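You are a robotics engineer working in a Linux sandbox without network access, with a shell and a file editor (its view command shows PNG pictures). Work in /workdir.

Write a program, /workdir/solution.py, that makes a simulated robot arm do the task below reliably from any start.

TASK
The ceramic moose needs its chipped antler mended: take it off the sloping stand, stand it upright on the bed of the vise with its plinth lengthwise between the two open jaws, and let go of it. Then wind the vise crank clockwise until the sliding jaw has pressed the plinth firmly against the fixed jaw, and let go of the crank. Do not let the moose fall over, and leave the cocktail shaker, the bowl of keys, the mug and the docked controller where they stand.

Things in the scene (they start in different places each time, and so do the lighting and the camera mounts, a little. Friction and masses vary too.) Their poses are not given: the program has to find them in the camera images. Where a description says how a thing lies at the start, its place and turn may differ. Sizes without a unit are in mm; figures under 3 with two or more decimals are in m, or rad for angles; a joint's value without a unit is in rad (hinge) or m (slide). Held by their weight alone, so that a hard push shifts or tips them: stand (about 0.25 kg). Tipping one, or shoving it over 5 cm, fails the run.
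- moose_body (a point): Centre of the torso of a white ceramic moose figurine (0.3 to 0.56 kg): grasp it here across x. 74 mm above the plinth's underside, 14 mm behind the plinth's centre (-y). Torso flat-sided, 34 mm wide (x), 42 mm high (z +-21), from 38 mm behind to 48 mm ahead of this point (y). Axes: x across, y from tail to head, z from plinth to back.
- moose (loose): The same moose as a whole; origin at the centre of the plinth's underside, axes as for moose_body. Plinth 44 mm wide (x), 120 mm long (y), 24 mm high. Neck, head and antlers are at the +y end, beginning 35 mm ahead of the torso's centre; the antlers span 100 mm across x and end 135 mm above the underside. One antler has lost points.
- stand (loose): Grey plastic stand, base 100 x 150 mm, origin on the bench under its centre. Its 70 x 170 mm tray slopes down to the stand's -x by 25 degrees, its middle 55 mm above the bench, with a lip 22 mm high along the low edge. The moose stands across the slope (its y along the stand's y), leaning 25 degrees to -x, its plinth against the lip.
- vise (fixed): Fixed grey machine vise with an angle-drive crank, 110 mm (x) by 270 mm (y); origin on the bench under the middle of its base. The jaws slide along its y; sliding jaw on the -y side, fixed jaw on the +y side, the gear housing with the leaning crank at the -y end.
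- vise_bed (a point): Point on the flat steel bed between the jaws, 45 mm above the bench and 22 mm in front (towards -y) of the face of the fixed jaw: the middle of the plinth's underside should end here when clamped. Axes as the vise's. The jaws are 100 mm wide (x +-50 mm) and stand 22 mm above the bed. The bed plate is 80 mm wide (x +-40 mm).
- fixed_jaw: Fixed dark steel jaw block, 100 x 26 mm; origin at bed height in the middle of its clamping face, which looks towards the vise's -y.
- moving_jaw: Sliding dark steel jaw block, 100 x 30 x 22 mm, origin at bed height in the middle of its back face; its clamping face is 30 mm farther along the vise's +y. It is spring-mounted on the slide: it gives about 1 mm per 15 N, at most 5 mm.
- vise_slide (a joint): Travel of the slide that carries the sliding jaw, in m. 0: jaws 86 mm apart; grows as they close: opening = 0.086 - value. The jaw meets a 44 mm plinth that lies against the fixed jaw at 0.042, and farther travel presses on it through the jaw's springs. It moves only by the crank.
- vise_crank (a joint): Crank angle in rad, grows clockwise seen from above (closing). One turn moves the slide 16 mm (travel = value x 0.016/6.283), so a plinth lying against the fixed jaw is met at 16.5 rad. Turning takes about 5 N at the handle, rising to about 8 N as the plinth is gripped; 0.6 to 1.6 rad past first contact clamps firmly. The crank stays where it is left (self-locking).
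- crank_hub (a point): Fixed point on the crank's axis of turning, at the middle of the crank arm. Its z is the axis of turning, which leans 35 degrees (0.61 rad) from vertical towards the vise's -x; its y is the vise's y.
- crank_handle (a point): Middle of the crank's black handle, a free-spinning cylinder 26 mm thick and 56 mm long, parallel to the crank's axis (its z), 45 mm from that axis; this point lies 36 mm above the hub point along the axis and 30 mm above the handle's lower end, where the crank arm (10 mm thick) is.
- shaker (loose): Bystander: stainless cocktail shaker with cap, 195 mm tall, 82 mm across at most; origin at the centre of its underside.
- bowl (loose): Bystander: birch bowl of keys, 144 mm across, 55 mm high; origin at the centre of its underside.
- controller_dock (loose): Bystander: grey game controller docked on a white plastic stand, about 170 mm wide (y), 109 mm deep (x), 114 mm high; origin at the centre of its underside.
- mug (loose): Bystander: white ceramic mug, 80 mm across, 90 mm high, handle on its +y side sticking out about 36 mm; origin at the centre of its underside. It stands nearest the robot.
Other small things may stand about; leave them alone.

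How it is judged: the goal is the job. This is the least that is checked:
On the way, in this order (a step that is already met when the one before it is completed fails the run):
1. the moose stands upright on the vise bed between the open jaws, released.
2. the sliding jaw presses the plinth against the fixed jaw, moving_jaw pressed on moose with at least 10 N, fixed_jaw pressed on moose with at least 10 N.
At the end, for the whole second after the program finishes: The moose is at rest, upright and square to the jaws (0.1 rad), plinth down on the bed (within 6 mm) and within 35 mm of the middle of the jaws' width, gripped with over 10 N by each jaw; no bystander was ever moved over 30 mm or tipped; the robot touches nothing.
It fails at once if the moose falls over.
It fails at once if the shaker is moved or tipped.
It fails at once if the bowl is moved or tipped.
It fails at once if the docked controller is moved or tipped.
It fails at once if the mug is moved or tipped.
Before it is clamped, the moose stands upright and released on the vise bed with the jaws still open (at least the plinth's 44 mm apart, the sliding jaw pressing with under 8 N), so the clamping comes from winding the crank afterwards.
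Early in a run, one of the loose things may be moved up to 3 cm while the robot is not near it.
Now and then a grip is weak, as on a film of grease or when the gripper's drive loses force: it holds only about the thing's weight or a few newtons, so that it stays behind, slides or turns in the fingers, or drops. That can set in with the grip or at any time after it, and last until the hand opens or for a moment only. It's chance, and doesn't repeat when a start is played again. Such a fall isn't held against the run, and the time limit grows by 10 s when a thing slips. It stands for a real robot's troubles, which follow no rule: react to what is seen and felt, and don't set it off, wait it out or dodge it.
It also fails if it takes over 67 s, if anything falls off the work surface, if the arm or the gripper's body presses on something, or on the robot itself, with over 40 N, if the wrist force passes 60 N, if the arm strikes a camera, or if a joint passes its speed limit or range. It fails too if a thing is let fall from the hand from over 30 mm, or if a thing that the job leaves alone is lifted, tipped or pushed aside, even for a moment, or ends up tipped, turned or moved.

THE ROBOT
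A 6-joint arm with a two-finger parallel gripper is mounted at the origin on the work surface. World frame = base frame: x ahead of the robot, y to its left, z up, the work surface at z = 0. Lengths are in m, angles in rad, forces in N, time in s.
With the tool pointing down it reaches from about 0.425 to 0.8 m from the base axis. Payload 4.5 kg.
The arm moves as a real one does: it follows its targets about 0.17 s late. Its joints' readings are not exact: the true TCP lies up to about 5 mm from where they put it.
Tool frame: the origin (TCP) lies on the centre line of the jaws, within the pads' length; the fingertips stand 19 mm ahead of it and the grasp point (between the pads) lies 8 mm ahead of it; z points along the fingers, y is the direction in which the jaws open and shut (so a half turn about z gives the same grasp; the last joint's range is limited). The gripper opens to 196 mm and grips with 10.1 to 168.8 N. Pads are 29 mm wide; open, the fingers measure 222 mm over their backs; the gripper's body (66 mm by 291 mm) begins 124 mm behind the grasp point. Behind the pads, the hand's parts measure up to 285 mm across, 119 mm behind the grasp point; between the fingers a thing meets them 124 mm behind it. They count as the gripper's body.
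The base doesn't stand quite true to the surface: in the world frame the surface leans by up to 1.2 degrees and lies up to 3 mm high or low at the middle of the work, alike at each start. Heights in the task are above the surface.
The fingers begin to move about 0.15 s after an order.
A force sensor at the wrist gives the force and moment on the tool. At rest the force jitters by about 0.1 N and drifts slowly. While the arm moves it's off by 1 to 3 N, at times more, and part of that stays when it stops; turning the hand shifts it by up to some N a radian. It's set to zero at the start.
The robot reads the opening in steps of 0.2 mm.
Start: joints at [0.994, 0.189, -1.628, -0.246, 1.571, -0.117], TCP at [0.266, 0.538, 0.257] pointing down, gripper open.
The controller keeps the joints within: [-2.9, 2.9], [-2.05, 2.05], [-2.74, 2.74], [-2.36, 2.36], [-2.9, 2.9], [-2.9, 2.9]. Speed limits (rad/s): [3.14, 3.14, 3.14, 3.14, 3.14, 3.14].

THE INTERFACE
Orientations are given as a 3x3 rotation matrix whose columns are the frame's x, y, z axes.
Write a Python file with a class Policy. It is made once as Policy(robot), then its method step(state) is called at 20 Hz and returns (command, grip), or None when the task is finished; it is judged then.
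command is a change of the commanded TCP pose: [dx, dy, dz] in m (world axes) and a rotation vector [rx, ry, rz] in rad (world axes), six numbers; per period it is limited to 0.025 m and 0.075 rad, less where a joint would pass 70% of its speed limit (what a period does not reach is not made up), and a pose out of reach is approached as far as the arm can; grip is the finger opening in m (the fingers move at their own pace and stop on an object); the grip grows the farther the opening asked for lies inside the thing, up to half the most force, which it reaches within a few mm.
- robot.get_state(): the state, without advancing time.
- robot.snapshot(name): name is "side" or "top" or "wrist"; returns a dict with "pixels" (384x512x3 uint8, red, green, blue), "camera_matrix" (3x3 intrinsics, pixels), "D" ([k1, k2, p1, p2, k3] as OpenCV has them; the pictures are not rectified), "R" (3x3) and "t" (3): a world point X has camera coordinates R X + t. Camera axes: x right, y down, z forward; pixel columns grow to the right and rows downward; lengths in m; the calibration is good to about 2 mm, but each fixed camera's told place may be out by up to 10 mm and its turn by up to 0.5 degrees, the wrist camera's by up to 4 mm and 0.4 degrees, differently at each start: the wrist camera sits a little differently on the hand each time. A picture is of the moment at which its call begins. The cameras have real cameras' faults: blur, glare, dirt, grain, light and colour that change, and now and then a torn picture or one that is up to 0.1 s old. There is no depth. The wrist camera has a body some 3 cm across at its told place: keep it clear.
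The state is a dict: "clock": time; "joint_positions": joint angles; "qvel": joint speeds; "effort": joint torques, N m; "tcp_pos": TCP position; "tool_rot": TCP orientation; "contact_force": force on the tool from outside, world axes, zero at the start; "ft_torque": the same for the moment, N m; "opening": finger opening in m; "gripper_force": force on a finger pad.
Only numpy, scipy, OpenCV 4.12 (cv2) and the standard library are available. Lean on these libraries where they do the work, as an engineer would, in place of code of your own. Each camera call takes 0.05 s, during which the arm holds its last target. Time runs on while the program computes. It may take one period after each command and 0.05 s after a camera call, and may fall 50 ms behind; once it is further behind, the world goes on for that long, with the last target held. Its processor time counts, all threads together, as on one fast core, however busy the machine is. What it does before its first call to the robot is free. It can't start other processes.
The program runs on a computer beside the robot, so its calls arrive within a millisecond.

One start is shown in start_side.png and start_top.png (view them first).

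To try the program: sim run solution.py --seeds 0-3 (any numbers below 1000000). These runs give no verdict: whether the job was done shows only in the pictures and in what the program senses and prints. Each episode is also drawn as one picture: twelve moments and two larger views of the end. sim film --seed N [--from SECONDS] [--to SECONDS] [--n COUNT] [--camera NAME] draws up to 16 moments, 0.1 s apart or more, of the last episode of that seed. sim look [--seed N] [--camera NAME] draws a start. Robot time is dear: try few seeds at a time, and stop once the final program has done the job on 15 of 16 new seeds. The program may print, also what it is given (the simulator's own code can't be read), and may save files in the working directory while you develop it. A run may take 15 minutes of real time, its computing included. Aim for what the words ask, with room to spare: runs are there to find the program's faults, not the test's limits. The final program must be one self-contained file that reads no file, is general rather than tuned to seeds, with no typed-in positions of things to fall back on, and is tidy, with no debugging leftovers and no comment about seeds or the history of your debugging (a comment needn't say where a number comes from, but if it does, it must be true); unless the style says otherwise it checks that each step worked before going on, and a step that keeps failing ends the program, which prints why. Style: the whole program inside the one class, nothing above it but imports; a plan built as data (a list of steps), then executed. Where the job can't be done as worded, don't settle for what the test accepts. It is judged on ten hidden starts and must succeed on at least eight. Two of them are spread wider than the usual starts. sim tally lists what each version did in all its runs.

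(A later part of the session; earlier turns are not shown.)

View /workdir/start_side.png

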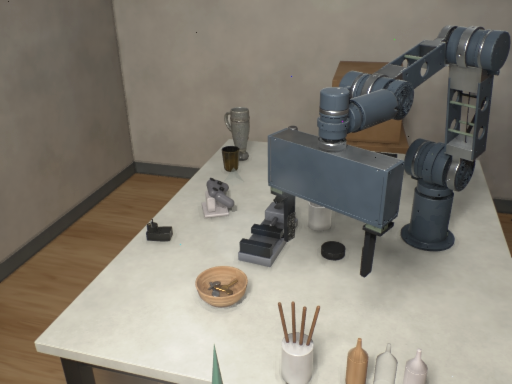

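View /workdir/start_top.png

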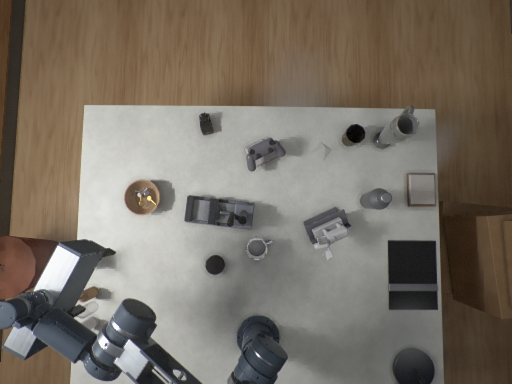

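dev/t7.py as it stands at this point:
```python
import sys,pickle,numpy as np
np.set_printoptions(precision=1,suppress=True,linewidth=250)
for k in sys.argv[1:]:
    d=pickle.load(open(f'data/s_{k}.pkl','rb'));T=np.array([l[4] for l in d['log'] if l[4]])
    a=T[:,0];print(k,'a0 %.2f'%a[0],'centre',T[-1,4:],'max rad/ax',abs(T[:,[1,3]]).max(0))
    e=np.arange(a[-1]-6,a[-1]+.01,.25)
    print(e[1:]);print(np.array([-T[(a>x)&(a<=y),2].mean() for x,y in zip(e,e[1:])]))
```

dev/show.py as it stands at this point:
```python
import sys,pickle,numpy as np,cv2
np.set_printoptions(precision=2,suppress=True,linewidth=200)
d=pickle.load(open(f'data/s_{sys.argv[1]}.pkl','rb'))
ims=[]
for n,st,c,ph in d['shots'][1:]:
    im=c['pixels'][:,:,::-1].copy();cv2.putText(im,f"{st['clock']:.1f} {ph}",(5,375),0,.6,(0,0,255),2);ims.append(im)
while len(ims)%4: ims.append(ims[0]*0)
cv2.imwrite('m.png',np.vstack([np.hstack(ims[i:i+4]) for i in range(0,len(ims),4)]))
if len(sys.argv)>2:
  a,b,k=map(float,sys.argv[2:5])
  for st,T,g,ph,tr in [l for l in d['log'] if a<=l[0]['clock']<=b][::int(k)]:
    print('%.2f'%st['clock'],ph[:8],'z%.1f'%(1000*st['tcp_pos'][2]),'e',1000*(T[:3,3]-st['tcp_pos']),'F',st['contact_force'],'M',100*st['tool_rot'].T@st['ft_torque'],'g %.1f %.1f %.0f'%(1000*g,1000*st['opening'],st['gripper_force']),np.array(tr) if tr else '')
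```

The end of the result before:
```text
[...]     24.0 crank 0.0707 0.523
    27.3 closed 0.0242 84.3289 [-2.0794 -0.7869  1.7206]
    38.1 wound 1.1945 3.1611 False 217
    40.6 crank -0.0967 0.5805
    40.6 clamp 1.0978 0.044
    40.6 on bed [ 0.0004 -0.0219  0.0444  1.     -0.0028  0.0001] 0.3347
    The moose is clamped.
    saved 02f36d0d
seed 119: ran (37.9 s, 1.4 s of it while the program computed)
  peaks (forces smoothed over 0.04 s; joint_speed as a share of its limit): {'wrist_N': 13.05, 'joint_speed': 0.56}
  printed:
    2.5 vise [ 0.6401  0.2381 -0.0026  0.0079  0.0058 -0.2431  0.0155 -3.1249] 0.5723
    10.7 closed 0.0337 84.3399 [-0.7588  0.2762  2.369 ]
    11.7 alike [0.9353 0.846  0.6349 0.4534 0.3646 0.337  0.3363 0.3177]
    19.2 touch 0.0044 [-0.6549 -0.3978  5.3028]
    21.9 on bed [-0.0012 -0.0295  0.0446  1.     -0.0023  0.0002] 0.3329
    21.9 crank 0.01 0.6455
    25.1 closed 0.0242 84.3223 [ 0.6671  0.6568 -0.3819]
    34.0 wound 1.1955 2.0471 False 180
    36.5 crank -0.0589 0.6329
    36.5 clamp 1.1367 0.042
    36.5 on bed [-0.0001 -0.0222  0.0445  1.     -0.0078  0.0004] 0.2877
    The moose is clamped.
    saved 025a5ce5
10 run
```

```bash
cd /workdir; python3 - <<'E'
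import pickle,glob,numpy as np
for f in sorted(glob.glob('data/s_*')):
    d=pickle.load(open(f,'rb'));o=f[7:-4]
    for ph in('carry moose','wind crank'):
        L=[l for l in d['log'] if l[3]==ph and (l[4] or ph[0]=='c')]
        g=[l[0]['gripper_force'] for l in L];op=[l[0]['opening']*1000 for l in L];o+=' %s g %.0f-%.0f op %.1f-%.1f'%(ph,min(g),max(g),min(op),max(op))
    T=np.array([l[4] for l in d['log'] if l[4]]);print(o,'tang min %.1f'%np.convolve(-T[20:,2],np.ones(5)/5,'valid').min(),'across max %.0f'%np.hypot(T[:,1],T[:,3]).max())
E
python3 dev/t7.py 021cd5a2 00318b9c 0170a6f0; python3 dev/show.py 021cd5a2 34.5 37.5 3 | cut -c1-190
```

View /workdir/m.png

```text
00318b9c carry moose g 84-84 op 33.7-33.7 wind crank g 84-84 op 24.3-24.3 tang min 3.6 across max 10
0081e6e4 carry moose g 84-84 op 33.7-33.7 wind crank g 84-84 op 24.2-24.2 tang min 3.9 across max 15
00a88e18 carry moose g 84-84 op 33.7-33.7 wind crank g 84-84 op 24.2-24.2 tang min 4.2 across max 15
00b75acd carry moose g 84-84 op 33.7-33.7 wind crank g 84-84 op 24.2-24.2 tang min 4.4 across max 12
01024ee4 carry moose g 84-84 op 33.7-33.7 wind crank g 84-84 op 24.2-24.2 tang min 4.0 across max 9
0117ea1c carry moose g 84-84 op 33.7-33.7 wind crank g 84-84 op 24.0-24.2 tang min 4.3 across max 13
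01603897 carry moose g 84-84 op 33.7-33.7 wind crank g 84-84 op 24.2-24.2 tang min 4.1 across max 17
016d4775 carry moose g 84-84 op 33.7-33.7 wind crank g 84-84 op 24.3-24.3 tang min 4.0 across max 12
0170a6f0 carry moose g 84-84 op 33.7-33.7 wind crank g 84-84 op 24.3-24.3 tang min 4.5 across max 10
01c28bcb carry moose g 57-84 op 33.7-33.8 wind crank g 84-84 op 24.2-24.2 tang min 4.2 across max 12
01e437fe carry moose g 84-84 op 33.7-33.7 wind crank g 84-84 op 24.3-24.3 tang min 4.4 across max 15
021cd5a2 carry moose g 84-84 op 33.7-33.7 wind crank g 84-84 op 24.2-24.2 tang min 4.2 across max 14
025a5ce5 carry moose g 84-84 op 33.7-33.7 wind crank g 84-84 op 24.2-24.2 tang min 4.4 across max 13
02f36d0d carry moose g 84-84 op 33.7-33.7 wind crank g 84-84 op 24.2-24.2 tang min 4.1 across max 11
ff807e6d carry moose g 84-84 op 33.7-33.7 wind crank g 84-84 op 24.3-24.3 tang min 4.0 across max 12
ffd6b439 carry moose g 84-84 op 33.7-33.7 wind crank g 84-84 op 24.2-24.2 tang min 4.4 across max 11
021cd5a2 a0 0.29 centre [ 5.  44.4] max rad/ax [ 6.7 13.4]
[11.9 12.2 12.4 12.7 12.9 13.2 13.4 13.7 13.9 14.2 14.4 14.7 14.9 15.2 15.4 15.7 15.9 16.2 16.4 16.7 16.9 17.2 17.4 17.7]
[4.3 4.3 4.7 5.  5.  4.9 5.3 5.3 5.  5.7 5.2 5.4 5.3 5.2 5.4 5.2 5.1 5.4 6.  6.3 6.8 7.2 7.6 9. ]
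00318b9c a0 2.97 centre [ 3.3 44.8] max rad/ax [ 6.4 10.2]
[11.9 12.2 12.4 12.7 12.9 13.2 13.4 13.7 13.9 14.2 14.4 14.7 14.9 15.2 15.4 15.7 15.9 16.2 16.4 16.7 16.9 17.2 17.4 17.7]
[5.1 5.  5.1 5.2 5.3 5.9 5.7 5.1 5.4 5.5 5.3 5.3 5.1 4.7 4.4 4.3 4.7 4.8 5.3 5.9 6.7 6.9 7.6 8.3]
0170a6f0 a0 5.70 centre [ 1.6 44.8] max rad/ax [8.6 7.6]
[11.9 12.2 12.4 12.7 12.9 13.2 13.4 13.7 13.9 14.2 14.4 14.7 14.9 15.2 15.4 15.7 15.9 16.2 16.4 16.7 16.9 17.2 17.4 17.7]
[4.6 4.8 4.7 4.9 5.3 5.2 4.8 5.6 5.6 5.3 5.6 5.6 5.7 4.9 4.9 4.9 4.9 4.6 4.6 4.7 5.4 5.5 6.2 6.7]
34.52 wind cra z156.7 e [-10.69  -6.05  -8.11] F [5.32 0.9  0.97] M [ 54.94 160.92 -19.87] g 18.0 24.2 84 [15.91  1.77 -4.88 -2.27  0.13 44.48]
34.67 wind cra z151.6 e [-9.95 -3.05 -7.56] F [5.4  1.74 1.02] M [ 65.4  160.71 -20.7 ] g 18.0 24.2 84 [16.09 -0.06 -5.56 -2.31  0.11 44.49]
34.82 wind cra z147.1 e [-9.11 -0.92 -6.94] F [5.97 1.32 1.65] M [ 67.8  151.96 -21.84] g 18.0 24.2 84 [16.25 -0.49 -6.18 -2.11  0.78 44.48]
34.97 wind cra z143.2 e [-8.24  0.58 -6.32] F [5.28 1.16 2.33] M [ 52.55 151.48 -20.01] g 18.0 24.2 84 [16.38 -1.33 -5.85 -1.14  0.97 44.48]
35.12 wind cra z139.8 e [-7.34  1.66 -5.67] F [5.55 0.35 2.77] M [ 36.81 154.53 -21.56] g 18.0 24.2 84 [16.5  -1.32 -6.15 -0.9   1.11 44.47]
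35.27 wind cra z137.0 e [-6.84  2.71 -5.31] F [6.55 2.48 3.19] M [102.9  188.53 -25.67] g 18.0 24.2 84 [16.61 -4.29 -6.62 -1.24  1.34 44.46]
35.42 wind cra z134.5 e [-6.65  3.76 -5.18] F [6.31 0.49 3.2 ] M [ 38.02 183.71 -20.82] g 18.0 24.2 84 [16.71 -2.98 -6.53 -0.99  1.49 44.43]
35.57 wind cra z132.2 e [-6.45  4.79 -5.04] F [ 6.56 -0.39  3.5 ] M [  5.85 179.34 -20.32] g 18.0 24.2 84 [16.82 -2.95 -6.87 -0.85  1.64 44.42]
35.72 wind cra z130.0 e [-6.16  5.78 -4.82] F [ 6.22 -1.96  3.94] M [-29.34 168.33 -20.57] g 18.0 24.2 84 [16.92 -2.25 -7.24 -0.22  1.95 44.4 ]
35.87 wind cra z127.9 e [-5.79  6.73 -4.51] F [ 5.49 -2.89  3.77] M [-63.77 152.8  -19.94] g 18.0 24.2 84 [17.03 -1.81 -6.91  0.11  2.1  44.39]
36.02 wind cra z126.0 e [-5.35  7.61 -4.16] F [ 4.94 -4.61  3.61] M [-96.23 133.12 -18.69] g 18.0 24.2 84 [17.13 -0.83 -7.36  0.39  2.19 44.38]
36.17 wind cra z124.2 e [-4.82  8.41 -3.7 ] F [ 4.13 -5.33  3.8 ] M [-125.19  109.57  -17.97] g 18.0 24.2 84 [17.24 -0.68 -7.34  1.05  2.26 44.38]
36.32 wind cra z122.6 e [-4.24  9.11 -3.19] F [ 3.36 -6.48  3.45] M [-149.97   82.92  -17.13] g 18.0 24.2 84 [17.34 -0.06 -7.59  1.26  2.49 44.37]
36.47 wind cra z121.2 e [-3.57  9.72 -2.61] F [ 2.45 -7.54  3.52] M [-173.34   58.03  -17.73] g 18.0 24.2 84 [17.45  0.32 -8.02  1.9   2.81 44.37]
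36.62 wind cra z120.1 e [-2.84 10.16 -2.  ] F [ 1.3  -8.26  2.52] M [-189.96   32.23  -17.07] g 18.0 24.2 84 [17.55  1.19 -7.96  1.77  3.   44.38]
36.77 wind cra z119.2 e [-1.94  9.34 -1.32] F [ 0.79 -9.38  2.31] M [-213.1     9.84  -16.26] g 18.0 24.2 84 [17.64  1.29 -8.87  1.95  3.34 44.39]
36.92 wind cra z118.8 e [0. 0. 0.] F [  2.78 -12.04   0.13] M [-289.39   54.03  -13.23] g 46.0 24.2 84 [ 17.69   1.17 -11.73  -0.83   4.96  44.39]
37.07 wind cra z118.7 e [ 0.2  -0.52  0.14] F [ 2.37 -3.36  0.34] M [-48.84  62.57 -25.42] g 46.0 24.2 84 
37.22 wind cra z118.4 e [ 0.48 -0.04  1.71] F [-0.19 -0.31  0.08] M [ 1.7  -0.16  0.46] g 46.0 43.1 0 
37.37 wind cra z119.9 e [ 0.28 -0.16 18.92] F [ 0.02 -0.2  -1.12] M [ 0.95  1.81 -1.17] g 46.0 45.8 0
```

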